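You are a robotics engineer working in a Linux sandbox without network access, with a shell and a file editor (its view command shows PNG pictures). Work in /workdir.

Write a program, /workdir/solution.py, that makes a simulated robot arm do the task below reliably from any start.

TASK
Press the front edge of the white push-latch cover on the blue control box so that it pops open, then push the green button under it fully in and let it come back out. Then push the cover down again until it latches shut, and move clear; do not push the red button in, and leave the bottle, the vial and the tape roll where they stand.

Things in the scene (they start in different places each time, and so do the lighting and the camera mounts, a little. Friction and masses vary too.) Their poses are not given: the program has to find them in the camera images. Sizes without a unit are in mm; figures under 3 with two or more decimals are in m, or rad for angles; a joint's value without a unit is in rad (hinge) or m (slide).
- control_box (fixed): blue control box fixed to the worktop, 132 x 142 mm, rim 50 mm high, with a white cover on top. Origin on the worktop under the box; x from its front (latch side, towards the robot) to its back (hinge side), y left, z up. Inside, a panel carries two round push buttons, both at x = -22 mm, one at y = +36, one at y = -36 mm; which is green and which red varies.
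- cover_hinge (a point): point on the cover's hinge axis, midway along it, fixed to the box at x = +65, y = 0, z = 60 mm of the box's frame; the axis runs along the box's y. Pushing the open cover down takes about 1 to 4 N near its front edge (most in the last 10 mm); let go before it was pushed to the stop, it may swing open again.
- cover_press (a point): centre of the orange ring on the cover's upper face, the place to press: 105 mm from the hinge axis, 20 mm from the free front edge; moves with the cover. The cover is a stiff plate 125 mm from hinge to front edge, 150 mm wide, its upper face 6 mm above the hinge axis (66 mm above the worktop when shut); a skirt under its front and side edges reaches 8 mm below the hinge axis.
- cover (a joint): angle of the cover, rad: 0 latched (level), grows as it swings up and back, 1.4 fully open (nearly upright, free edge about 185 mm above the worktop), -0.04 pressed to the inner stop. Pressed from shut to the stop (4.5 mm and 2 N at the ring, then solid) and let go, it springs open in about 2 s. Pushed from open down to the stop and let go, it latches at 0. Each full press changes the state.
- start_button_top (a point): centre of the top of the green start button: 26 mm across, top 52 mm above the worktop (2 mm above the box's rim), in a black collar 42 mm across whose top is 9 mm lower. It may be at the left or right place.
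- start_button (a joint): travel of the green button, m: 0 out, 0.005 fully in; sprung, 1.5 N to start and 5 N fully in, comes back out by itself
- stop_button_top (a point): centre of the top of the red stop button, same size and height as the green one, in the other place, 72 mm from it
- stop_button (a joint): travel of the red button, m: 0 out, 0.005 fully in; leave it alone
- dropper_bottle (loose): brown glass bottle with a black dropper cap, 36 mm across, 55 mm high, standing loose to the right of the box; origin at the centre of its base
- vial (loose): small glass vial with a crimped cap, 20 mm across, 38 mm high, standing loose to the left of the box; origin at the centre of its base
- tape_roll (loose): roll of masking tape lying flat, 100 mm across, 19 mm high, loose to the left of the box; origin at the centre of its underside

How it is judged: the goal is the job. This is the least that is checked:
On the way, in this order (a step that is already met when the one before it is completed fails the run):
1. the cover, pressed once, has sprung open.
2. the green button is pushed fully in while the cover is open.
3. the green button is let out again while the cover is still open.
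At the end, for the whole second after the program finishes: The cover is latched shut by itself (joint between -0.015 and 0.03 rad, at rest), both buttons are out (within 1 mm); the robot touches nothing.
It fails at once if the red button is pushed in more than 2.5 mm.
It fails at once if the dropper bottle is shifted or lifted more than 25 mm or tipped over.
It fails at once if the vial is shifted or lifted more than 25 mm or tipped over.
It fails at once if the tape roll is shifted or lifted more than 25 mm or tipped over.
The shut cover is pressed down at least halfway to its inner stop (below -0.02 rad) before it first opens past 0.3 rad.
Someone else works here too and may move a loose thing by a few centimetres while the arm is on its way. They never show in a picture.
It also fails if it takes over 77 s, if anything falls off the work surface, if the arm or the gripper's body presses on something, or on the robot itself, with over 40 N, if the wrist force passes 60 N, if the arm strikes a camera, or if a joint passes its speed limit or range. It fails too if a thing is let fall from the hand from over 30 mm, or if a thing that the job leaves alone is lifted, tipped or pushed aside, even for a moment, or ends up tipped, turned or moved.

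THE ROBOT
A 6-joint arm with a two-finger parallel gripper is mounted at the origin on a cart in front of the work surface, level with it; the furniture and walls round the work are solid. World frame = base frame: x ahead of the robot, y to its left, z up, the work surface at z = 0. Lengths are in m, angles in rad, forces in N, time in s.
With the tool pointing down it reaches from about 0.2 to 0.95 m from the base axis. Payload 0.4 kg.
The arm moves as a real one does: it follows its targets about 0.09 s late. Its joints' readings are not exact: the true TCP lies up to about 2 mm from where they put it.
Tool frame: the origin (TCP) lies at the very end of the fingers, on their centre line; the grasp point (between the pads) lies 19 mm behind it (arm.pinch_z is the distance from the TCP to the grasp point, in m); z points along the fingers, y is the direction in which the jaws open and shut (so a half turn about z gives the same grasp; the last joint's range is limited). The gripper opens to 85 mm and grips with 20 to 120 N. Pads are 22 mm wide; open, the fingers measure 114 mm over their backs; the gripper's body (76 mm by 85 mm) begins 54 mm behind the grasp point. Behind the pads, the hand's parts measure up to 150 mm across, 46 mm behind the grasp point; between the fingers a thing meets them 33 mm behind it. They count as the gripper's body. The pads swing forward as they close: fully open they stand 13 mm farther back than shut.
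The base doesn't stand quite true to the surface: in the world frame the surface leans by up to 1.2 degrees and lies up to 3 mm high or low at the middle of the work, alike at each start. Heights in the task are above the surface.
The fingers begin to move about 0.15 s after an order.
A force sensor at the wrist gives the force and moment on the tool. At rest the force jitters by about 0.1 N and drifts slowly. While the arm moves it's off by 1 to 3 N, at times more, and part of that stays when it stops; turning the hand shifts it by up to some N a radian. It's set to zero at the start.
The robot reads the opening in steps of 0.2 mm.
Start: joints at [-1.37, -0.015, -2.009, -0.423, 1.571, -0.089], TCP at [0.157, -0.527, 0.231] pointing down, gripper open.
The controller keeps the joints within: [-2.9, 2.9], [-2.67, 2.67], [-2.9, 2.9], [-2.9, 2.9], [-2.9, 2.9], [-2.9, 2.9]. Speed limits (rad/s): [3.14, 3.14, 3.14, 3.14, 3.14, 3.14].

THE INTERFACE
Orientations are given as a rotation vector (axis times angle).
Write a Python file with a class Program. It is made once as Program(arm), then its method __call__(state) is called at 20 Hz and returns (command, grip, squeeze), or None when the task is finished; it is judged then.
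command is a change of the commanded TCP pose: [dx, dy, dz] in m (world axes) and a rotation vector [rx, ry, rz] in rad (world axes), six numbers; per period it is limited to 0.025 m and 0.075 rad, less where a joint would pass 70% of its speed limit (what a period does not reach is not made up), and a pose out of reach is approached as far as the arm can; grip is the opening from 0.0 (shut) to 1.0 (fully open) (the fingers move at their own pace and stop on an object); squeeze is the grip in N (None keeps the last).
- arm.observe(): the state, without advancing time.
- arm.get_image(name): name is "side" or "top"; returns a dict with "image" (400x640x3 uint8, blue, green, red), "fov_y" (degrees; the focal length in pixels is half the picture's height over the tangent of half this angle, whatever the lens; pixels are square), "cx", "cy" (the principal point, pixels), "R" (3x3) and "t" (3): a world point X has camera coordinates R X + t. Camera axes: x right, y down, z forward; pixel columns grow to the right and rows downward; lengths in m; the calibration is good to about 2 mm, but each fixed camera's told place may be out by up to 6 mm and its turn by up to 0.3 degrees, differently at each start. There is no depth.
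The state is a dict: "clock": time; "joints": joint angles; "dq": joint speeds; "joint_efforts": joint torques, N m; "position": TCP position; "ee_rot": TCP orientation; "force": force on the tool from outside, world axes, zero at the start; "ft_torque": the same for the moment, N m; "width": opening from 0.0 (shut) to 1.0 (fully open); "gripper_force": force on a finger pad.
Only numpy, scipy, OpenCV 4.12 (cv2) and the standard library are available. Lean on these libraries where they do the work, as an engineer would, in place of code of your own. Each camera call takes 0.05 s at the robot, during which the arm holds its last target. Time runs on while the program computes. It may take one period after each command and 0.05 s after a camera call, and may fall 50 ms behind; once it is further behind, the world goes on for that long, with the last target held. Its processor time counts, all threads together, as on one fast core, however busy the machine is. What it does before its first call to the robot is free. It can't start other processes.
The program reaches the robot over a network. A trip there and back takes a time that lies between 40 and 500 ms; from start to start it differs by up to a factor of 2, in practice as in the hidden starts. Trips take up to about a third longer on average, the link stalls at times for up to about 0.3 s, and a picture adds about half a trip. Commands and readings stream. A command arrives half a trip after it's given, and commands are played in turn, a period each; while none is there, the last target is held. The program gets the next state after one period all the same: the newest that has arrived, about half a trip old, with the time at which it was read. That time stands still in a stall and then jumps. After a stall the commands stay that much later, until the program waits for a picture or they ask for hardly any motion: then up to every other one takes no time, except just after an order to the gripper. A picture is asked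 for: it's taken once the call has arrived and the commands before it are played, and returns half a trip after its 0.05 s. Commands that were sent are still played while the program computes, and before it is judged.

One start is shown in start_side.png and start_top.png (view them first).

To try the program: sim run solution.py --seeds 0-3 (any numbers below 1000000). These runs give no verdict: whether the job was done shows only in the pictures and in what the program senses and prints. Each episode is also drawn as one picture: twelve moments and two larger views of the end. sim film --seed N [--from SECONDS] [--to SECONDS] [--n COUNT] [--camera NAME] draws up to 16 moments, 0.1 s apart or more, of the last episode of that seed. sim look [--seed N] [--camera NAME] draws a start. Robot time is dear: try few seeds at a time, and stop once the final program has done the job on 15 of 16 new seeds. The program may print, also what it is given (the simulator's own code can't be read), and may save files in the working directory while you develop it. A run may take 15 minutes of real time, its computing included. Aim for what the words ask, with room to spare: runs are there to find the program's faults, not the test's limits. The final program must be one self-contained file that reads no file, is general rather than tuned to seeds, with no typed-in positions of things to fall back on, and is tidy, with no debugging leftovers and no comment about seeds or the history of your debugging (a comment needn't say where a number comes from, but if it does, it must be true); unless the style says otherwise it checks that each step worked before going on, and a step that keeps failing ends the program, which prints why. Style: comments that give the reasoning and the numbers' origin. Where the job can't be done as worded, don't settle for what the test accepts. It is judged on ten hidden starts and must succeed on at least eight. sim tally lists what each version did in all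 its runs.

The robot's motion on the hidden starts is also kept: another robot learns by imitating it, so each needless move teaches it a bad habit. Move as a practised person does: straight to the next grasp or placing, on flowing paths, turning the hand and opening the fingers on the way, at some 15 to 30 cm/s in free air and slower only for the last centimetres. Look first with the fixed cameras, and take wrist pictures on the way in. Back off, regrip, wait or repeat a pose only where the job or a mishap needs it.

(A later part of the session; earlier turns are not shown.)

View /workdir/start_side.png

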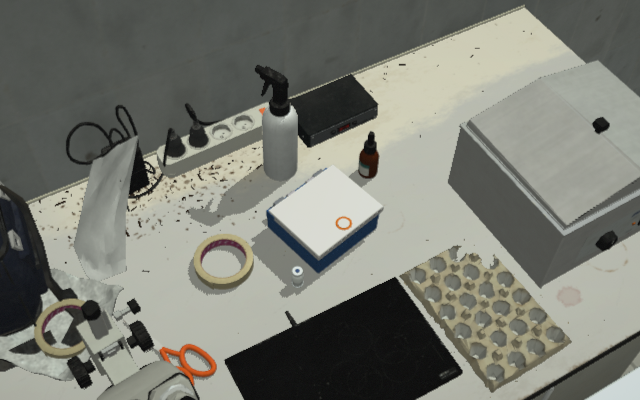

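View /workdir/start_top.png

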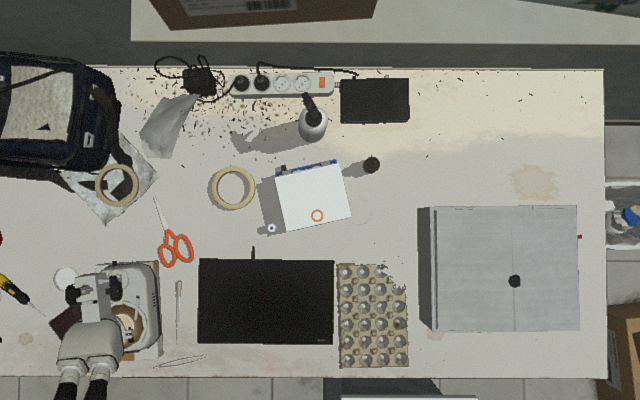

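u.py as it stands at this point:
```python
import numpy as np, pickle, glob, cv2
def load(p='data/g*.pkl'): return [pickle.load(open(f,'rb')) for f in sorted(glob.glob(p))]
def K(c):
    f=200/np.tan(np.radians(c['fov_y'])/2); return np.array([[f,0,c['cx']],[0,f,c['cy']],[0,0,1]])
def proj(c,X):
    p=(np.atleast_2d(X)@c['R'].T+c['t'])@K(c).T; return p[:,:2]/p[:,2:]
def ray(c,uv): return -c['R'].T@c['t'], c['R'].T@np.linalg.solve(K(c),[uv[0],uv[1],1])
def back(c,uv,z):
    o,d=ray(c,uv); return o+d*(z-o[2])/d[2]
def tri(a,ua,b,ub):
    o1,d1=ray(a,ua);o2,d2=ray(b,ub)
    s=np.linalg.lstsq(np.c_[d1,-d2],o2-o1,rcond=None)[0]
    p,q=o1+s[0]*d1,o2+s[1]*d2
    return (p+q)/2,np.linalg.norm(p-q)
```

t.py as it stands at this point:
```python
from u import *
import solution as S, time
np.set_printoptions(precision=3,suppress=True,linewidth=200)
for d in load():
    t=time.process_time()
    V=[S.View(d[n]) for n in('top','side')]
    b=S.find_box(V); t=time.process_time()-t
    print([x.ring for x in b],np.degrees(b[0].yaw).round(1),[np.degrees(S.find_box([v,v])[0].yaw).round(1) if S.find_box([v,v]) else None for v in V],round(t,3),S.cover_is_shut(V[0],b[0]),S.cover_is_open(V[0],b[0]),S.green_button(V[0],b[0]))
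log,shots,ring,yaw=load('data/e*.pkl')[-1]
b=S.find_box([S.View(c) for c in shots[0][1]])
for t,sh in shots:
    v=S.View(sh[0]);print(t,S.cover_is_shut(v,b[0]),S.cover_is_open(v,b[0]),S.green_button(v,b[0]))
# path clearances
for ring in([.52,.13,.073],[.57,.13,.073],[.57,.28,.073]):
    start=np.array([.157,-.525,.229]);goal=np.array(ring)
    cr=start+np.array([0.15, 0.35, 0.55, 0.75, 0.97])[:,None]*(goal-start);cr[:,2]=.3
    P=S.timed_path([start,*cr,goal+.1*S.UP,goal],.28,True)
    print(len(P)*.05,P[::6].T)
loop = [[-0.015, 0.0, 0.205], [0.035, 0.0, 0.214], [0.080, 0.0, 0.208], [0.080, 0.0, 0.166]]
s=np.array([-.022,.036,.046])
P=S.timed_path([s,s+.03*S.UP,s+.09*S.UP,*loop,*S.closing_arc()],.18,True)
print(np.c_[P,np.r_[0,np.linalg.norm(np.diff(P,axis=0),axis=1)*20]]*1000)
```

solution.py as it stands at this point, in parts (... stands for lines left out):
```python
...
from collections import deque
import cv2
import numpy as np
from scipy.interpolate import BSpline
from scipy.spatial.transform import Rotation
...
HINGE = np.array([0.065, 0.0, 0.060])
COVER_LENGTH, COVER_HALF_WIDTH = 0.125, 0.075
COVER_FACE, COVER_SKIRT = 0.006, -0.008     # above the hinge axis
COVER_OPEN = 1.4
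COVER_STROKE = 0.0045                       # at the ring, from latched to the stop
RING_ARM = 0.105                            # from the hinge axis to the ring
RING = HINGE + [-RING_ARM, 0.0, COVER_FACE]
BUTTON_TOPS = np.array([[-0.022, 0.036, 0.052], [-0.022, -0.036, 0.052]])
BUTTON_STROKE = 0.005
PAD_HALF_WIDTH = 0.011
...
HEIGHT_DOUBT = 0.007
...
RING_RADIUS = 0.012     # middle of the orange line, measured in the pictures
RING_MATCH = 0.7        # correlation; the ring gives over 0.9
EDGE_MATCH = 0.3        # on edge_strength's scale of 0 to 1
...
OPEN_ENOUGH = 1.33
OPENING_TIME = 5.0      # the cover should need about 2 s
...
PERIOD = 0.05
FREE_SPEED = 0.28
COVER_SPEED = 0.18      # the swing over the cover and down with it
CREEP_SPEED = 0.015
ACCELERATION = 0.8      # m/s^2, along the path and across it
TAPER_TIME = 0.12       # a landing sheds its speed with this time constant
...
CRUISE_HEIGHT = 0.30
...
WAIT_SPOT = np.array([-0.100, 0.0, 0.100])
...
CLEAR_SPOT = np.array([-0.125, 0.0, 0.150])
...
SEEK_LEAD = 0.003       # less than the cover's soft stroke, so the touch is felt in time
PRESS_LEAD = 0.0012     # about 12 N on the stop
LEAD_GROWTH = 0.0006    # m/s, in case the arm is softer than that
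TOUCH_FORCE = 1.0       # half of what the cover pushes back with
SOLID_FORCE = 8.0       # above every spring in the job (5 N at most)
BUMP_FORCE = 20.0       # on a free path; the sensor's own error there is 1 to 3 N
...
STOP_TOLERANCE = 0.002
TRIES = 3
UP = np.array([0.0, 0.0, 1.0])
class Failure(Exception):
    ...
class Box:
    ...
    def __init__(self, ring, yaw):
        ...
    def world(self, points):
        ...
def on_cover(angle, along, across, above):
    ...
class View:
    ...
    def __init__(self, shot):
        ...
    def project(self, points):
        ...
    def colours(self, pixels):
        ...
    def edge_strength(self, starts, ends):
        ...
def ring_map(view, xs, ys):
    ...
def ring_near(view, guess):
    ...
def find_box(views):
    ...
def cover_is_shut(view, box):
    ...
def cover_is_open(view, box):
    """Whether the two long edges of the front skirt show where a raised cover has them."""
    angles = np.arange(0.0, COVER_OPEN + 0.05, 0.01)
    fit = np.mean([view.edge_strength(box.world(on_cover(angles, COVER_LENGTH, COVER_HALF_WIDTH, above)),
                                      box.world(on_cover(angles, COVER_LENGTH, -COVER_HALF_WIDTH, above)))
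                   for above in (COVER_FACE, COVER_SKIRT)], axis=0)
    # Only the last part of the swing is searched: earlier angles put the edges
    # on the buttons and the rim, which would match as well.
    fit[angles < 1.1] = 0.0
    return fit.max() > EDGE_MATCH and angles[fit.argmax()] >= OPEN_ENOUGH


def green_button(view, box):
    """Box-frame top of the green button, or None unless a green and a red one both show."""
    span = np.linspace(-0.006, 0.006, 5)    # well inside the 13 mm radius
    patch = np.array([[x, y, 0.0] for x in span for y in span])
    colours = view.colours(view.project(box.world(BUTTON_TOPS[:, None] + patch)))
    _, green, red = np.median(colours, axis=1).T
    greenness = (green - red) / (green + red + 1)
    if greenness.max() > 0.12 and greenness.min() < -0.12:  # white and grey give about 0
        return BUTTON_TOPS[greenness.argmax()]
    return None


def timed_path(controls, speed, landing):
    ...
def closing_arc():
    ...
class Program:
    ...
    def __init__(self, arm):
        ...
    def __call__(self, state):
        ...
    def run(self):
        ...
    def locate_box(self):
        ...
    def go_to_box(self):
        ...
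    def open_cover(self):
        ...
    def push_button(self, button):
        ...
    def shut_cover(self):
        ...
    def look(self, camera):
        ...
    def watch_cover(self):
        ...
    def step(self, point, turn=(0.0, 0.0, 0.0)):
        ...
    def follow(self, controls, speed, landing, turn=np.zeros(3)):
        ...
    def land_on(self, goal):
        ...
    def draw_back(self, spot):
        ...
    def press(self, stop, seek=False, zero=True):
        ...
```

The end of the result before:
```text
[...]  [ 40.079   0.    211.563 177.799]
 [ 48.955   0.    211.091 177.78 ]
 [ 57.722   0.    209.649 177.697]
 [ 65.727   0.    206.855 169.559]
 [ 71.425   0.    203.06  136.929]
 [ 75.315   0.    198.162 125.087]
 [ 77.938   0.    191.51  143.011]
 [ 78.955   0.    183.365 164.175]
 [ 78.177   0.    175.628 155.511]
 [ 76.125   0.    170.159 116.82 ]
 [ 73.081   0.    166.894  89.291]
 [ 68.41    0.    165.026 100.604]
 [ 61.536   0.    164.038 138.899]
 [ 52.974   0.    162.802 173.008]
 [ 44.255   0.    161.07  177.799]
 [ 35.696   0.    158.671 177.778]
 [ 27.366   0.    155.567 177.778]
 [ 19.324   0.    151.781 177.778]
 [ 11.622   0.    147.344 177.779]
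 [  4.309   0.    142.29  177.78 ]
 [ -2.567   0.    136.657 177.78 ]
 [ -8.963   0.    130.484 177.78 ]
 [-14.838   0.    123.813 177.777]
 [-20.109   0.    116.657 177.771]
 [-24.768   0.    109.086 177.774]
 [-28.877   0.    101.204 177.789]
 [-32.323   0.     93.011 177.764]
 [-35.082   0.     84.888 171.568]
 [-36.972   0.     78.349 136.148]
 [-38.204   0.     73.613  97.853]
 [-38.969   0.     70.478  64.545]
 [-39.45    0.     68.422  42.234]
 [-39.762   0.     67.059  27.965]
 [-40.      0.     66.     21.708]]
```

```bash
cd /workdir; python3 - <<'E'
s=open('solution.py').read()
a=s.index('    angles = np.arange(0.0, COVER_OPEN + 0.05');b=s.index('def green_button')
s=s[:a]+'''    angles = np.arange(0.8, COVER_OPEN + 0.05, 0.01)    # any lower and it hides the buttons
    left, right = (on_cover(angles, COVER_LENGTH, y, np.array([[COVER_FACE], [COVER_SKIRT]]))
                   for y in (COVER_HALF_WIDTH, -COVER_HALF_WIDTH))
    fit = np.mean([view.edge_strength(box.world(a), box.world(b)) for a, b in zip(left, right)], axis=0)
    return fit.max() > EDGE_MATCH and angles[fit.argmax()] >= OPEN_ENOUGH


'''+s[b:]
s=s.replace('"""Whether the two long edges of the front skirt show where a raised cover has them."""','"""Whether a cover that has bared the buttons is upright, going by its front skirt\'s edges."""')
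open('solution.py','w').write(s)
E
cat solution.py tail.py > dev.py; sim run dev.py --seeds 0-3
```

```text
seed 0: ran (15.87 s, 0.06 s of it while the program computed)
  peaks (forces smoothed over 0.04 s; joint_speed as a share of its limit): {'wrist_N': 20.08, 'joint_speed': 0.23}
  printed:
    press t 4.47-5.97 stop 68.5 reached 59.5 target 58.4 [-1.8 -0.6 -0.4]
    press t 8.88-9.63 stop 45.0 reached 45.4 target 44.2 [-1.9 -0.7 -0.1]
    press t 12.58-13.12 stop 59.5 reached 59.4 target 58.6 [-1.9 -0.7 -0.1]
    Done: green button pushed, cover latched.
    highest 303.6 seen [array([556.5, 174. ,  66. ]), array([544.5, 181. ,  66. ])] -16.5 shots [0.19, 0.45, 6.92, 7.21, 7.56, 7.88, 14.22]
seed 1: ran (15.93 s, 0.05 s of it while the program computed)
  peaks (forces smoothed over 0.04 s; joint_speed as a share of its limit): {'wrist_N': 21.14, 'joint_speed': 0.25}
  printed:
    press t 4.61-6.19 stop 68.5 reached 58.0 target 56.7 [ 0.5  1.8 -0. ]
    press t 8.75-9.78 stop 43.5 reached 42.8 target 41.4 [ 0.3  1.6 -0.2]
    press t 12.70-13.28 stop 58.0 reached 58.0 target 57.2 [ 0.3  1.6 -0.2]
    Done: green button pushed, cover latched.
    highest 303.5 seen [array([543., 260.,  66.]), array([544., 251.,  66.])] 16.0 shots [0.17, 0.41, 7.13, 7.49, 7.78, 14.37]
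seed 2: ran (16.3 s)
  peaks (forces smoothed over 0.04 s; joint_speed as a share of its limit): {'wrist_N': 24.48, 'joint_speed': 0.27}
  printed:
    press t 4.50-6.15 stop 68.5 reached 59.5 target 58.3 [0.5 0.2 0.5]
    press t 8.93-9.97 stop 45.0 reached 44.3 target 43.0 [ 0.1  0.1 -0.2]
    press t 12.89-13.46 stop 59.5 reached 59.6 target 59.1 [ 0.1  0.1 -0.2]
    Done: green button pushed, cover latched.
    highest 303.7 seen [array([538., 177.,  66.]), array([539., 185.,  66.])] -13.5 shots [0.26, 0.55, 7.18, 7.56, 7.92, 14.62]
seed 3: ran (15.38 s, 0.05 s of it while the program computed)
  peaks (forces smoothed over 0.04 s; joint_speed as a share of its limit): {'wrist_N': 19.86, 'joint_speed': 0.27}
  printed:
    press t 4.23-5.63 stop 68.5 reached 59.8 target 59.1 [-0.6 -0.1 -0.2]
    press t 8.25-9.21 stop 45.3 reached 44.5 target 43.3 [-0.5 -0.2 -0.4]
    press t 12.15-12.71 stop 59.8 reached 59.8 target 59.1 [-0.5 -0.2 -0.4]
    Done: green button pushed, cover latched.
    highest 303.7 seen [array([524. , 149.5,  66. ]), array([526. , 151.5,  66. ])] 3.0 shots [0.17, 0.38, 6.55, 6.93, 7.25, 13.78]
seed 0 drawn, picture: /workdir/pics/film_13_0.png
seed 1 drawn, picture: /workdir/pics/film_13_1.png
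seed 2 drawn, picture: /workdir/pics/film_13_2.png
seed 3 drawn, picture: /workdir/pics/film_13_3.png
4 run
```

View /workdir/pics/film_13_0.png

```bash
cd /workdir; sim film --seed 1 --from 9.3 --to 13.8 --n 16; python3 - <<'E'
from u import *
np.set_printoptions(precision=1,suppress=True,linewidth=200)
for log,shots,bx in load('data/r*.pkl'):
  if abs(bx[0][1]-.279)<.02:
    ring,yaw=bx[0];c,s_=np.cos(yaw),np.sin(yaw);R=np.array([[c,-s_,0],[s_,c,0],[0,0,1]])
    f=lambda p:((p-ring)@R+[-.04,0,.066])*1000
    for i,(s,p) in enumerate(log):
        if i>70: print(i,'%.2f'%s['clock'],f(p),f(s['position']),s['force']@R)
E
```

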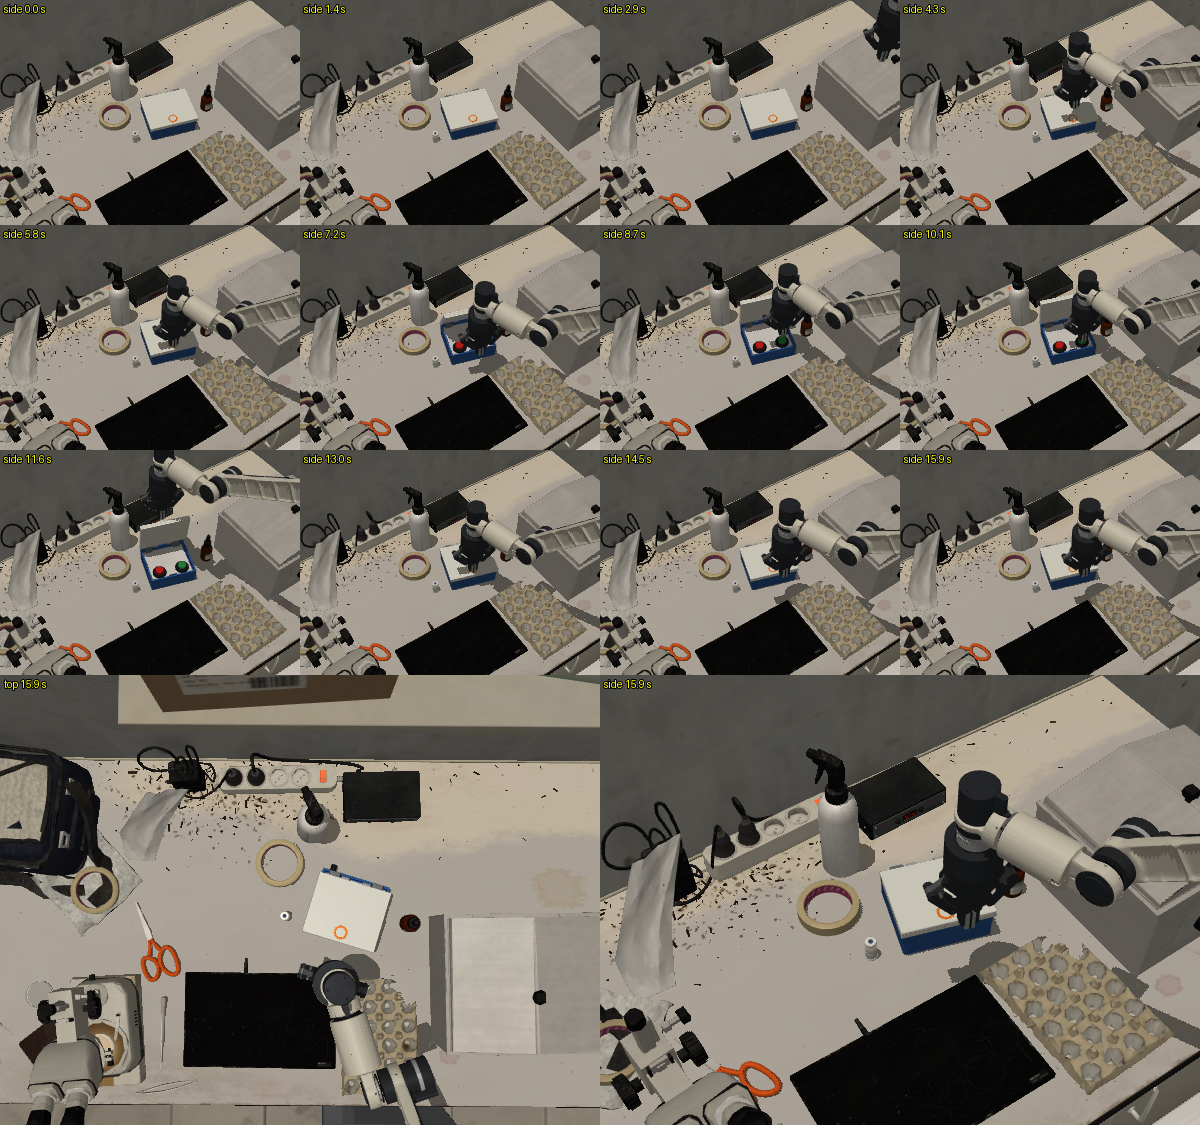

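```text
picture: /workdir/pics/part_0_1.png
71 3.95 [-44.   -4.4 172. ] [-65.9 -26.1 254.3] [-0.7  1.8 -2.3]
72 4.02 [-42.7  -3.  158.3] [-58.3 -17.9 240.6] [1.  2.4 0.3]
73 4.07 [-41.8  -1.9 144.5] [-54.  -14.1 228.7] [1.6 2.5 0.7]
74 4.10 [-41.1  -1.2 130.6] [-51.8 -11.8 220. ] [0.8 2.  0.2]
75 4.13 [-40.6  -0.6 117.6] [-49.9  -9.8 211.1] [1.3 2.1 0.4]
76 4.21 [-40.3  -0.3 106.5] [-46.6  -6.2 190.8] [1.3 1.4 0. ]
77 4.27 [-40.1  -0.2  97.3] [-44.7  -4.2 174.8] [1.6 1.4 0.3]
78 4.31 [-40.1  -0.1  90.2] [-43.6  -3.2 163.3] [ 1.9  1.3 -0.3]
79 4.36 [-40.  -0.  85.] [-42.5  -2.5 149.5] [1.8 1.3 1.2]
80 4.42 [-40.   -0.   81.6] [-41.6  -2.2 131.4] [0.7 1.  0.5]
81 4.45 [-40.   -0.   79.3] [-41.4  -2.4 125. ] [0.6 1.8 0.1]
82 4.52 [-40.   -0.   77.9] [-41.2  -3.2 110. ] [ 1.5  1.9 -0.3]
83 4.56 [-40.    0.   76.5] [-41.2  -2.9 102.5] [ 1.3  1.6 -0.1]
84 4.61 [-40.    0.   79.3] [-41.1  -3.   95.3] [ 1.2  1.4 -0.1]
85 4.66 [-40.    0.   78.6] [-41.   -3.1  90. ] [ 1.1  1.3 -0.7]
86 4.72 [-40.    0.   77.8] [-40.6  -3.   85.9] [ 1.   1.5 -0.4]
87 4.77 [-40.    0.   77.1] [-40.4  -2.8  83.6] [ 0.9  1.6 -0. ]
88 4.82 [-40.    0.   76.3] [-40.2  -2.7  81.9] [ 1.   1.8 -0. ]
89 4.87 [-40.    0.   75.6] [-40.1  -2.6  80.5] [1.  1.6 0.1]
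90 4.92 [-40.    0.   74.8] [-40.1  -2.5  79.4] [0.7 1.6 0. ]
91 4.97 [-40.    0.   74.1] [-40.1  -2.4  78.5] [0.6 1.2 0.1]
92 5.00 [-40.    0.   73.3] [-40.1  -2.3  77.8] [0.5 1.3 0.3]
93 5.06 [-40.    0.   72.6] [-40.2  -2.3  76.8] [0.6 1.8 0.2]
94 5.12 [-40.   0.  72.] [-40.2  -2.2  75.7] [0.9 1.7 0.3]
95 5.17 [-40.    0.   71.8] [-40.3  -2.2  74.8] [0.8 1.8 0.4]
96 5.22 [-40.    0.   71.1] [-40.3  -2.2  74. ] [1.  1.9 0.2]
97 5.27 [-40.    0.   70.3] [-40.4  -2.2  73.1] [1.  1.9 0. ]
98 5.32 [-40.    0.   69.6] [-40.4  -2.2  72.3] [0.8 1.8 0.4]
99 5.36 [-40.    0.   68.8] [-40.4  -2.2  71.7] [0.8 1.6 0.2]
100 5.42 [-40.    0.   68.1] [-40.5  -2.2  71.1] [0.8 1.6 0.1]
101 5.47 [-40.    0.   67.7] [-40.4  -2.2  70.7] [0.7 1.7 0.4]
102 5.52 [-40.   0.  67.] [-40.3  -2.1  70. ] [0.8 1.6 0.5]
103 5.57 [-40.    0.   66.3] [-40.4  -2.1  69.3] [1.2 1.7 0.4]
104 5.58 [-40.   0.  66.] [-40.4  -2.1  69. ] [0.8 1.7 0.2]
105 5.67 [-40.    0.   65.3] [-40.4  -2.1  67.7] [0.6 1.6 0.1]
106 5.72 [-40.    0.   64.5] [-40.5  -2.2  67.1] [ 0.5  1.7 -0.1]
107 5.77 [-40.    0.   63.8] [-40.4  -2.1  66.5] [0.6 1.7 0.2]
108 5.83 [-40.4  -2.2  63. ] [-40.4  -2.2  66. ] [-1.1  1.3  2.2]
109 5.87 [-40.4  -2.2  62.3] [-40.4  -2.2  65.6] [-1.   1.3  2.2]
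110 5.92 [-40.4  -2.2  61.5] [-40.4  -2.2  65. ] [-1.6  1.5  2.2]
111 5.97 [-40.4  -2.2  61.5] [-40.4  -2.2  64.3] [-1.8  1.5  2.2]
112 6.01 [-40.4  -2.2  61.5] [-40.4  -2.2  63.7] [-1.6  1.4  2.3]
113 6.04 [-40.4  -2.2  61.5] [-40.5  -2.2  63.1] [-1.3  1.1  2.3]
114 6.10 [-40.4  -2.2  60.9] [-40.5  -2.2  62.2] [-1.3  1.4  2.2]
115 6.16 [-40.4  -2.2  60.2] [-40.4  -2.2  61.6] [-6.1  0.8  7.7]
116 6.19 [-40.4  -2.2  61.2] [-40.4  -2.2  61.5] [-8.4  0.6 10.4]
117 6.24 [-40.7  -2.1  63.8] [-40.4  -2.2  61.5] [-8.8  0.5 10.5]
118 6.32 [-42.   -2.1  68.2] [-40.4  -2.2  61.5] [-9.   0.5 10.4]
119 6.37 [-45.2  -2.   73.6] [-40.3  -2.2  61.4] [-11.1   0.2  12.7]
120 6.42 [-50.8  -1.8  79.4] [-40.3  -2.2  61.4] [-14.   -0.1  16.5]
121 6.46 [-59.   -1.5  85. ] [-40.3  -2.2  61.4] [-14.   -0.1  16.3]
122 6.51 [-69.   -1.1  90. ] [-40.4  -2.2  61.6] [-5.8  0.4  6.9]
123 6.57 [-78.3  -0.8  93.6] [-41.2  -2.1  63.2] [ 1.9  2.2 -0.2]
124 6.61 [-86.   -0.5  96.2] [-42.8  -2.1  66.2] [ 2.3  1.7 -0.4]
125 6.66 [-92.1  -0.3  97.9] [-46.1  -2.1  71.4] [1.7 1.3 0. ]
126 6.72 [-96.5  -0.1  99.1] [-54.   -1.8  78.9] [1.7 0.9 0.8]
127 6.76 [-99.1  -0.   99.8] [-59.4  -1.6  82.6] [1.8 1.2 1. ]
128 6.82 [-100.   -0.  100.] [-70.   -1.1  88.1] [ 0.6  2.  -0.8]
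129 6.86 [-100.   -0.  100.] [-77.3  -0.8  90.9] [0.9 2.2 0.2]
130 7.23 [-100.   -0.  100.] [-99.9   0.1  98.4] [ 0.7  1.4 -0.1]
131 7.55 [-99.2   0.4 100. ] [-100.     0.1   99. ] [0.5 1.6 0. ]
132 7.83 [-96.7   1.5 100. ] [-100.     0.1   99.1] [0.7 1.7 0.1]
133 7.87 [-92.6   3.4 100. ] [-100.     0.    99.1] [0.6 1.6 0.1]
134 7.92 [-86.8   6.1 100. ] [-100.     0.    99.1] [0.6 1.5 0. ]
135 7.97 [-79.4   9.5  99.9] [-100.     0.    99.1] [0.8 1.4 0.1]
136 8.01 [-70.3  13.7  99.7] [-100.1    0.1   99. ] [0.1 1.3 0.5]
137 8.08 [-59.6  18.6  99.2] [-97.9   1.6  98.5] [-0.3  1.5  0.1]
138 8.13 [-49.2  23.5  98.1] [-93.6   3.5  98.7] [ 1.   1.7 -0.1]
139 8.17 [-40.5  27.5  96.2] [-90.    5.   98.9] [0.2 0.9 0.1]
140 8.24 [-33.8  30.6  93.5] [-81.9   8.8  99.3] [-0.5  1.9  0.2]
141 8.28 [-29.   32.8  90. ] [-76.8  10.8  99. ] [-1.   1.6  0.5]
142 8.32 [-25.7  34.3  85.3] [-71.4  13.3  98.7] [-0.6  1.  -0. ]
143 8.38 [-23.5  35.3  79. ] [-58.2  19.3  98.1] [0.6 1.8 1. ]
144 8.42 [-22.4  35.8  71.4] [-51.6  22.3  97.6] [1.3 1.7 1.1]
145 8.48 [-22.1  36.   65.3] [-40.1  27.6  95.3] [ 2.   2.2 -0.1]
146 8.53 [-22.  36.  61.] [-34.8  30.3  93. ] [1.3 2.1 0.3]
147 8.58 [-22.   36.   58.1] [-29.7  33.2  88.3] [1.4 2.3 0.1]
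148 8.62 [-22.   36.   56.2] [-26.9  34.6  84.1] [1.5 2.4 0.6]
149 8.69 [-22.   36.   54.9] [-24.1  35.9  75.6] [ 1.1  1.8 -0.3]
150 8.73 [-22.  36.  54.] [-23.6  36.2  69.8] [ 1.1  1.4 -1. ]
151 8.75 [-22.   36.   53.2] [-23.4  36.2  67.7] [ 1.   1.7 -0.9]
152 8.83 [-22.   36.   52.5] [-21.9  35.9  60.7] [ 0.9  1.4 -0.2]
153 8.88 [-22.   36.   51.8] [-21.3  35.8  58.6] [ 0.7  1.1 -0.1]
154 8.93 [-22.  36.  51.] [-20.9  36.   56.8] [ 0.5  1.9 -0.2]
155 8.97 [-22.   36.   50.2] [-20.7  35.9  55.7] [ 0.7  1.4 -0.2]
156 9.03 [-22.   36.   49.5] [-20.8  35.9  54.4] [ 0.7  1.2 -0.2]
157 9.07 [-22.   36.   48.7] [-20.9  36.   53.5] [ 0.7  1.6 -0. ]
158 9.12 [-22.  36.  48.] [-21.1  35.9  52.7] [0.7 1.4 0.2]
159 9.18 [-22.   36.   47.2] [-21.3  36.   51.5] [0.8 1.5 1.1]
160 9.22 [-22.  36.  47.] [-21.3  36.   51.1] [-0.1  1.4  2.2]
161 9.28 [-22.  36.  47.] [-21.3  36.   50.1] [-0.1  1.5  2.4]
162 9.34 [-22.  36.  47.] [-21.3  36.   49.3] [-0.5  1.3  3. ]
163 9.38 [-22.  36.  47.] [-21.3  35.9  48.7] [-0.8  1.2  3.4]
164 9.43 [-22.   36.   46.6] [-21.3  35.9  48. ] [-0.5  1.1  3.8]
165 9.48 [-22.   36.   46.1] [-21.3  35.9  47.4] [-0.3  0.9  4.1]
166 9.50 [-22.   36.   45.9] [-21.3  35.9  47.3] [-0.3  0.8  4.1]
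167 9.57 [-22.   36.   45.6] [-21.3  35.9  47.1] [-0.2  0.8  4.6]
168 9.63 [-22.   36.   45.5] [-21.3  35.9  47. ] [-0.   0.7  4.6]
169 9.68 [-22.   36.   45.3] [-21.3  35.9  46.8] [0.1 0.6 4.9]
170 9.73 [-22.   36.   44.9] [-21.3  35.9  46.4] [-0.   0.7  5.9]
171 9.78 [-22.   36.   46.4] [-21.2  35.9  46.3] [-3.1  0.1  9.4]
172 9.82 [-22.   36.   48.9] [-21.2  35.9  46.3] [-4.   0.1 10.3]
173 9.88 [-22.   36.   53.7] [-21.2  35.9  46.3] [-5.2 -0.1 11.4]
174 9.93 [-22.   36.   60.6] [-21.2  35.9  46.2] [-6.1 -0.2 12.6]
175 9.97 [-22.   35.9  69.2] [-21.1  35.9  46.2] [-7.5 -0.5 13.9]
176 10.03 [-21.9  35.7  78.1] [-21.1  35.9  46.2] [-7.2 -0.4 13.7]
177 10.08 [-21.9  35.4  87. ] [-21.4  35.9  46.5] [2.9 0.9 3.9]
178 10.13 [-21.8  34.9  95.9] [-21.8  36.   48.5] [4.9 1.3 3.3]
179 10.17 [-21.6  34.1 104.7] [-22.8  36.   50.5] [3.1 2.1 2.1]
180 10.22 [-21.4  33.1 113.6] [-25.1  35.8  54.4] [ 0.4  1.  -0.9]
181 10.28 [-21.2  31.8 122.4] [-26.3  35.6  63.6] [ 1.1  0.8 -0.3]
182 10.33 [-20.9  30.1 131.1] [-26.1  35.6  72.3] [ 1.2  0.9 -0.4]
183 10.36 [-20.4  28.  139.8] [-25.9  35.6  76.8] [1.5 1.3 0.2]
184 10.40 [-19.9  25.4 148.3] [-25.7  35.6  84.3] [ 1.1  1.6 -0.3]
185 10.48 [-19.1  22.5 156.7] [-25.4  34.8  99.2] [1.4 1.2 0.2]
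186 10.53 [-18.   19.4 164.9] [-25.1  33.8 108. ] [ 0.6  1.5 -0.5]
187 10.57 [-16.5  16.  173. ] [-24.8  32.8 115.3] [ 0.9  1.9 -0.6]
188 10.63 [-14.4  12.4 180.9] [-24.4  30.8 125.4] [ 0.9  1.6 -0.7]
189 10.68 [-11.5   8.9 188.5] [-23.8  28.7 134. ] [0.2 1.2 0.2]
190 10.72 [ -7.3   5.7 195.5] [-23.2  26.6 141. ] [ 0.5  1.7 -0.3]
191 10.77 [ -1.9   3.3 201.1] [-22.5  24.2 148. ] [ 0.2  2.4 -0.3]
192 10.82 [  4.9   1.6 205.5] [-21.1  20.6 157.6] [0.4 2.8 0.3]
193 10.88 [ 13.1   0.5 208.6] [-19.2  16.7 166.9] [ 0.2  1.6 -0.3]
194 10.93 [ 21.8   0.1 210.5] [-16.7  13.3 174.7] [0.6 1.8 0.7]
195 10.98 [ 30.7   0.  211.3] [-13.3   9.9 182.2] [0.3 1.2 0.8]
196 11.03 [ 39.6  -0.  211.6] [ -8.8   7.  189. ] [-0.2  1.2  0.2]
197 11.07 [ 48.5   0.  211.1] [ -3.9   5.  194.7] [-0.6  1.8  1.5]
198 11.12 [ 57.3  -0.  209.8] [  2.    3.6 199.5] [0.6 1.2 1. ]
199 11.18 [ 65.4   0.  207. ] [ 12.7   2.2 204.4] [0.3 1.7 0.9]
200 11.23 [ 71.2   0.  203.3] [ 21.2   1.7 206.2] [0.7 2.  0.7]
201 11.28 [ 75.2   0.  198.4] [ 28.4   1.6 206.9] [1.  2.1 0.4]
202 11.32 [ 77.8   0.  191.9] [ 35.7   1.5 207.1] [1.1 3.2 0.6]
203 11.36 [ 78.9   0.  183.8] [ 43.1   1.6 206.8] [1.3 1.8 0.3]
204 11.44 [ 78.2   0.  175.9] [ 57.4   1.6 204.3] [0.9 1.  0.1]
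205 11.47 [ 76.2   0.  170.3] [ 62.2   1.6 202.5] [1.8 1.2 0. ]
206 11.53 [ 73.2  -0.  167. ] [ 68.3   1.5 197.6] [1.1 0.9 0.4]
207 11.58 [ 68.6  -0.  165.1] [ 72.2   1.5 192.2] [1.  2.  0.5]
208 11.62 [ 61.8  -0.  164.1] [ 74.6   1.4 187. ] [1.  1.3 0.4]
209 11.68 [ 53.3   0.  162.9] [ 77.    1.3 179.9] [ 1.   1.2 -0. ]
210 11.74 [ 44.5   0.  161.1] [ 76.6   1.2 173.1] [ 1.7  1.2 -0. ]
211 11.78 [ 36.   -0.  158.8] [ 74.7   1.  168.9] [ 1.5  1.7 -0.7]
212 11.82 [ 27.6  -0.  155.7] [ 72.9   0.9 166. ] [2.3 2.1 0.4]
213 11.88 [ 19.5   0.  151.9] [ 66.5   0.5 161.6] [4.9 2.5 2.6]
214 11.93 [ 11.8  -0.  147.5] [ 61.4   0.5 161. ] [ 5.3  1.7 -0.3]
215 11.97 [  4.5  -0.  142.4] [ 53.6   0.6 159.4] [ 4.5  0.7 -1.2]
216 12.03 [ -2.4   0.  136.8] [ 43.7   0.5 157. ] [ 4.5  1.6 -1.1]
217 12.08 [ -8.8  -0.  130.6] [ 35.4   0.4 154.7] [ 4.6  1.9 -1.9]
218 12.13 [-14.7  -0.  123.9] [ 27.3   0.3 151.9] [ 4.4  2.  -0.9]
219 12.18 [-20.   -0.  116.8] [ 20.8   0.2 149. ] [ 4.   2.3 -0.2]
220 12.23 [-24.7  -0.  109.2] [ 12.1   0.1 144.1] [4.1 2.7 0.4]
221 12.28 [-28.8   0.  101.3] [  6.1  -0.  140.1] [4.4 2.3 0.1]
222 12.32 [-32.3  -0.   93.1] [ -0.6  -0.2 134.8] [4.8 1.3 0.2]
223 12.38 [-35.1   0.   85. ] [ -7.8  -0.3 127.8] [4.6 1.7 0.5]
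224 12.43 [-37.    0.   78.4] [-13.4  -0.4 121.3] [4.2 1.3 1.4]
225 12.48 [-38.2   0.   73.6] [-18.7  -0.6 114.8] [2.7 2.3 1.2]
226 12.51 [-39.   -0.   70.5] [-20.8  -0.7 111.7] [3.5 2.4 2.8]
227 12.56 [-39.4  -0.   68.4] [-24.6  -0.8 105. ] [4.6 1.5 2.4]
228 12.63 [-39.8   0.   67.1] [-29.6  -0.9  93.6] [3.9 1.5 2.7]
229 12.65 [-40.   0.  66.] [-30.6  -0.9  90.9] [3.9 1.4 2.5]
230 12.70 [-40.    0.   65.2] [-33.4  -1.   83.5] [2.8 1.5 2.5]
231 12.78 [-40.    0.   64.5] [-36.   -1.   74.9] [3.2 1.3 2.2]
232 12.83 [-40.    0.   63.8] [-37.   -1.   71.6] [4.  1.1 2.4]
233 12.88 [-40.   0.  63.] [-37.6  -0.9  69.4] [3.9 1.  2.6]
234 12.93 [-40.    0.   62.2] [-38.   -0.9  67.9] [4.2 1.  3.1]
235 12.97 [-40.    0.   61.5] [-38.3  -0.8  66.9] [4.  0.7 3.3]
236 13.03 [-40.    0.   61.5] [-38.6  -0.8  65.7] [3.7 0.5 3.6]
237 13.08 [-40.    0.   61.5] [-38.7  -0.7  64.8] [4.  0.6 3.5]
238 13.11 [-40.    0.   61.5] [-38.7  -0.7  64.4] [4.  0.5 4.2]
239 13.17 [-40.    0.   61.5] [-39.4  -0.5  62.9] [4.2 1.2 3.5]
240 13.23 [-40.    0.   60.8] [-39.7  -0.4  61.6] [1.1 0.5 7.3]
241 13.28 [-40.   -0.   61.7] [-39.7  -0.3  61.5] [-1.5 -0.   9. ]
242 13.32 [-40.5  -0.   64.7] [-39.7  -0.3  61.5] [-1.6 -0.2  8.8]
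243 13.38 [-42.   -0.   69.4] [-39.7  -0.3  61.5] [-1.7 -0.1  9.1]
244 13.43 [-45.2   0.   75.6] [-39.7  -0.3  61.5] [-1.8 -0.2  9. ]
245 13.47 [-50.3   0.   83. ] [-39.6  -0.3  61.5] [-3.4 -0.5 11.2]
246 13.51 [-57.4   0.   91.4] [-39.6  -0.3  61.5] [-3.8 -0.5 11.6]
247 13.57 [-66.3   0.  100.7] [-39.7  -0.3  61.6] [ 1.9 -0.1  4.9]
248 13.64 [-76.4  -0.  110.3] [-43.2   0.1  62.9] [ 1.6  1.7 -1.3]
249 13.68 [-86.9  -0.  119.6] [-45.3   0.2  65.1] [ 1.4  1.4 -1.3]
250 13.73 [-96.8  -0.  127.9] [-49.5   0.2  72. ] [ 1.7  1.7 -0.7]
251 13.79 [-105.3    0.   134.8] [-55.9   0.3  81. ] [ 2.   1.2 -0.5]
252 13.82 [-112.4   -0.   140.3] [-60.7   0.3  86.8] [ 2.3  1.2 -1.5]
253 13.86 [-117.9   -0.   144.6] [-66.2   0.4  93. ] [ 1.7  1.5 -1.3]
254 13.93 [-121.8   -0.   147.6] [-78.7   0.5 105.7] [1.  1.7 0.2]
255 13.97 [-124.2   -0.   149.4] [-88.5   0.5 115. ] [0.8 1.8 0.7]
256 14.03 [-125.   -0.  150.] [-99.3   0.6 124.6] [0.2 1.2 0.5]
257 14.07 [-125.   -0.  150.] [-106.1    0.7  130.3] [0.6 1.5 0.5]
```

View /workdir/pics/part_0_1.png

```bash
cd /workdir; sim film --seed 0 --from 8.5 --to 10.3 --n 4 ; sim film --seed 0 --from 8.5 --to 10.3 --n 4 --camera top
```

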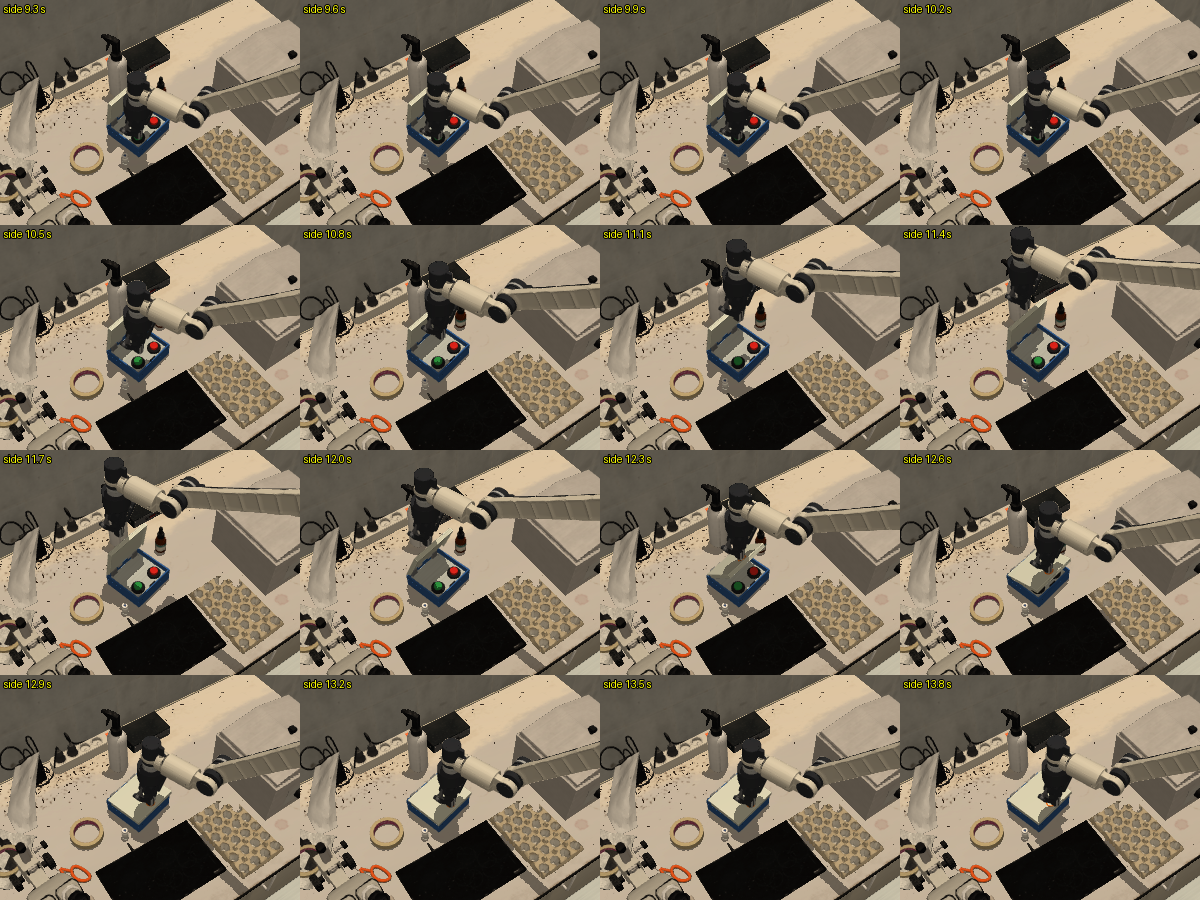

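```text
picture: /workdir/pics/part_1_0.png
picture: /workdir/pics/part_2_0.png
```

View /workdir/pics/part_2_0.png

```bash
cd /workdir; python3 - <<'E'
from u import *
import solution as S
np.set_printoptions(precision=2,suppress=True,linewidth=200)
# bottle height and hand profile, from the side camera
log,shots,ring,yaw=load('data/e*.pkl')[-1]
c=shots[-1][1][1]; tcp=log[-1][0]['position']
b=S.find_box([S.View(x) for x in shots[0][1]]); off=b[1].ring-(ring-[0,0,.002])
ey=np.array([-np.sin(yaw),np.cos(yaw),0])
im=cv2.resize(c['image'],None,fx=7,fy=7,interpolation=cv2.INTER_CUBIC)
for h in (0,.025,.05,.075):
    for y in np.arange(-.075,.076,.025):
        cv2.circle(im,tuple((proj(c,tcp+off+y*ey+[0,0,h])[0]*7+3).astype(int)),3,(0,255,255),-1)
u,v=(proj(c,tcp+off+[0,0,.04])[0]*7).astype(int); A=im[v-350:v+350,u-400:u+400]
c=shots[0][1][1]; im=cv2.resize(c['image'],None,fx=7,fy=7,interpolation=cv2.INTER_CUBIC)
t=shots[0][1][0]; p=back(t,(409.5,218.5),.04)+(b[1].ring-b[0].ring); print(p*1000)
for h in (0,.025,.05,.075,.1): cv2.circle(im,tuple((proj(c,[p[0],p[1],h])[0]*7+3).astype(int)),3,(0,255,255),-1)
u,v=(proj(c,p)[0]*7).astype(int)
cv2.imwrite('a.png',np.hstack([A,im[v-350:v+350,u-300:u+300]]))
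for log,shots,bx in load('data/r*.pkl'):
    box=S.Box(*bx[1])
    for t,n,sh in shots[2:-1]:
        view=S.View(sh); angles=np.arange(.8,1.45,.01)
        l,r=(S.on_cover(angles,.125,y,np.array([[.006],[-.008]])) for y in(.075,-.075))
        fit=np.mean([view.edge_strength(box.world(a),box.world(b)) for a,b in zip(l,r)],0)
        print(round(t,2),angles[fit.argmax()].round(2),fit.max().round(2),S.green_button(view,box),S.cover_is_shut(view,box))
E
```

View /workdir/a.png

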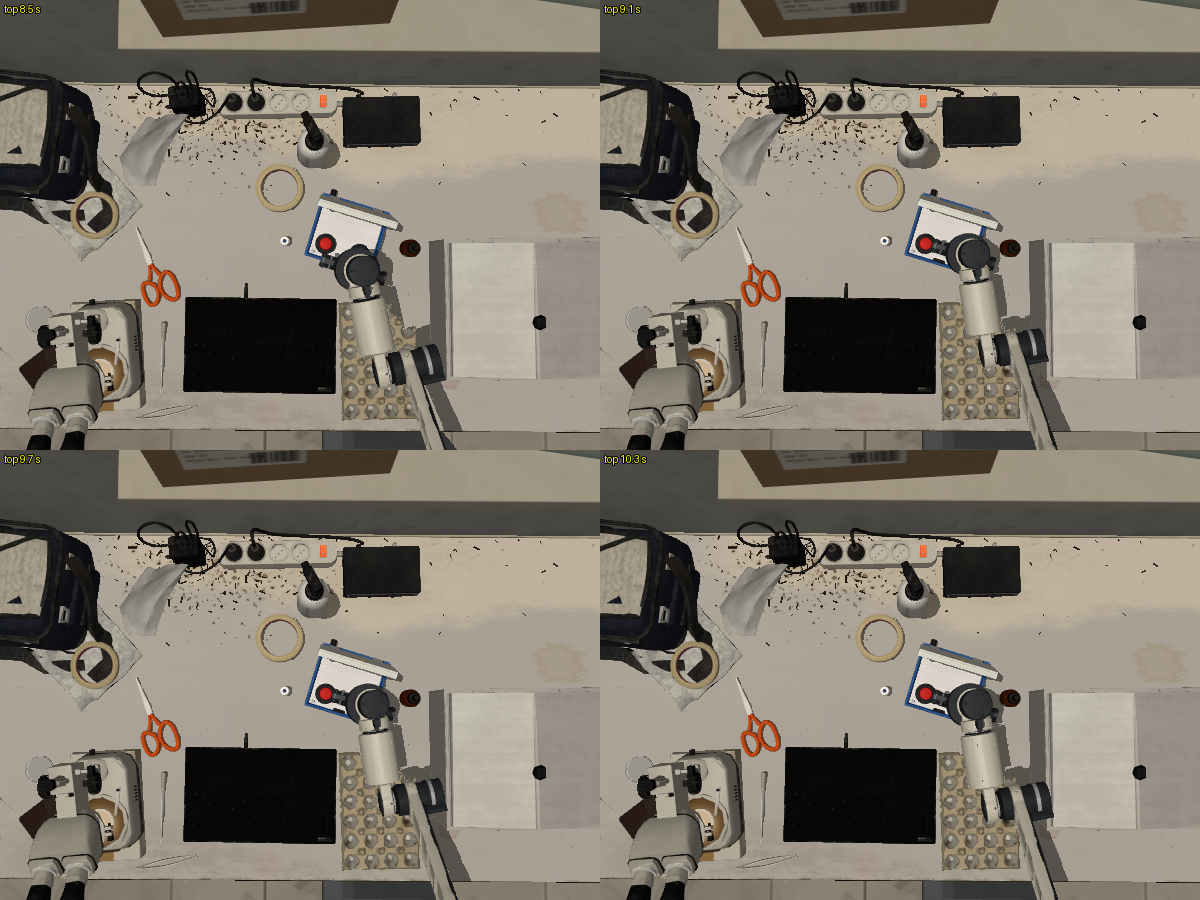

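```text
[563.57  36.89  40.  ]
7.13 1.44 0.26 None False
7.49 0.96 0.69 [-0.02  0.04  0.05] False
7.78 1.33 0.78 [-0.02  0.04  0.05] False
14.37 1.44 0.42 None True
6.55 0.8 0.16 None False
6.93 0.97 0.7 [-0.02  0.04  0.05] False
7.25 1.36 0.61 [-0.02  0.04  0.05] False
13.78 1.44 0.19 None True
6.92 1.44 0.42 None False
7.21 0.93 0.7 [-0.02 -0.04  0.05] False
7.56 1.29 0.69 [-0.02 -0.04  0.05] False
7.88 1.4 0.76 [-0.02 -0.04  0.05] False
14.22 1.42 0.43 None True
7.18 1.44 0.42 None False
7.56 1.0 0.68 [-0.02  0.04  0.05] False
7.92 1.4 0.71 [-0.02  0.04  0.05] False
14.62 1.43 0.44 None True
```

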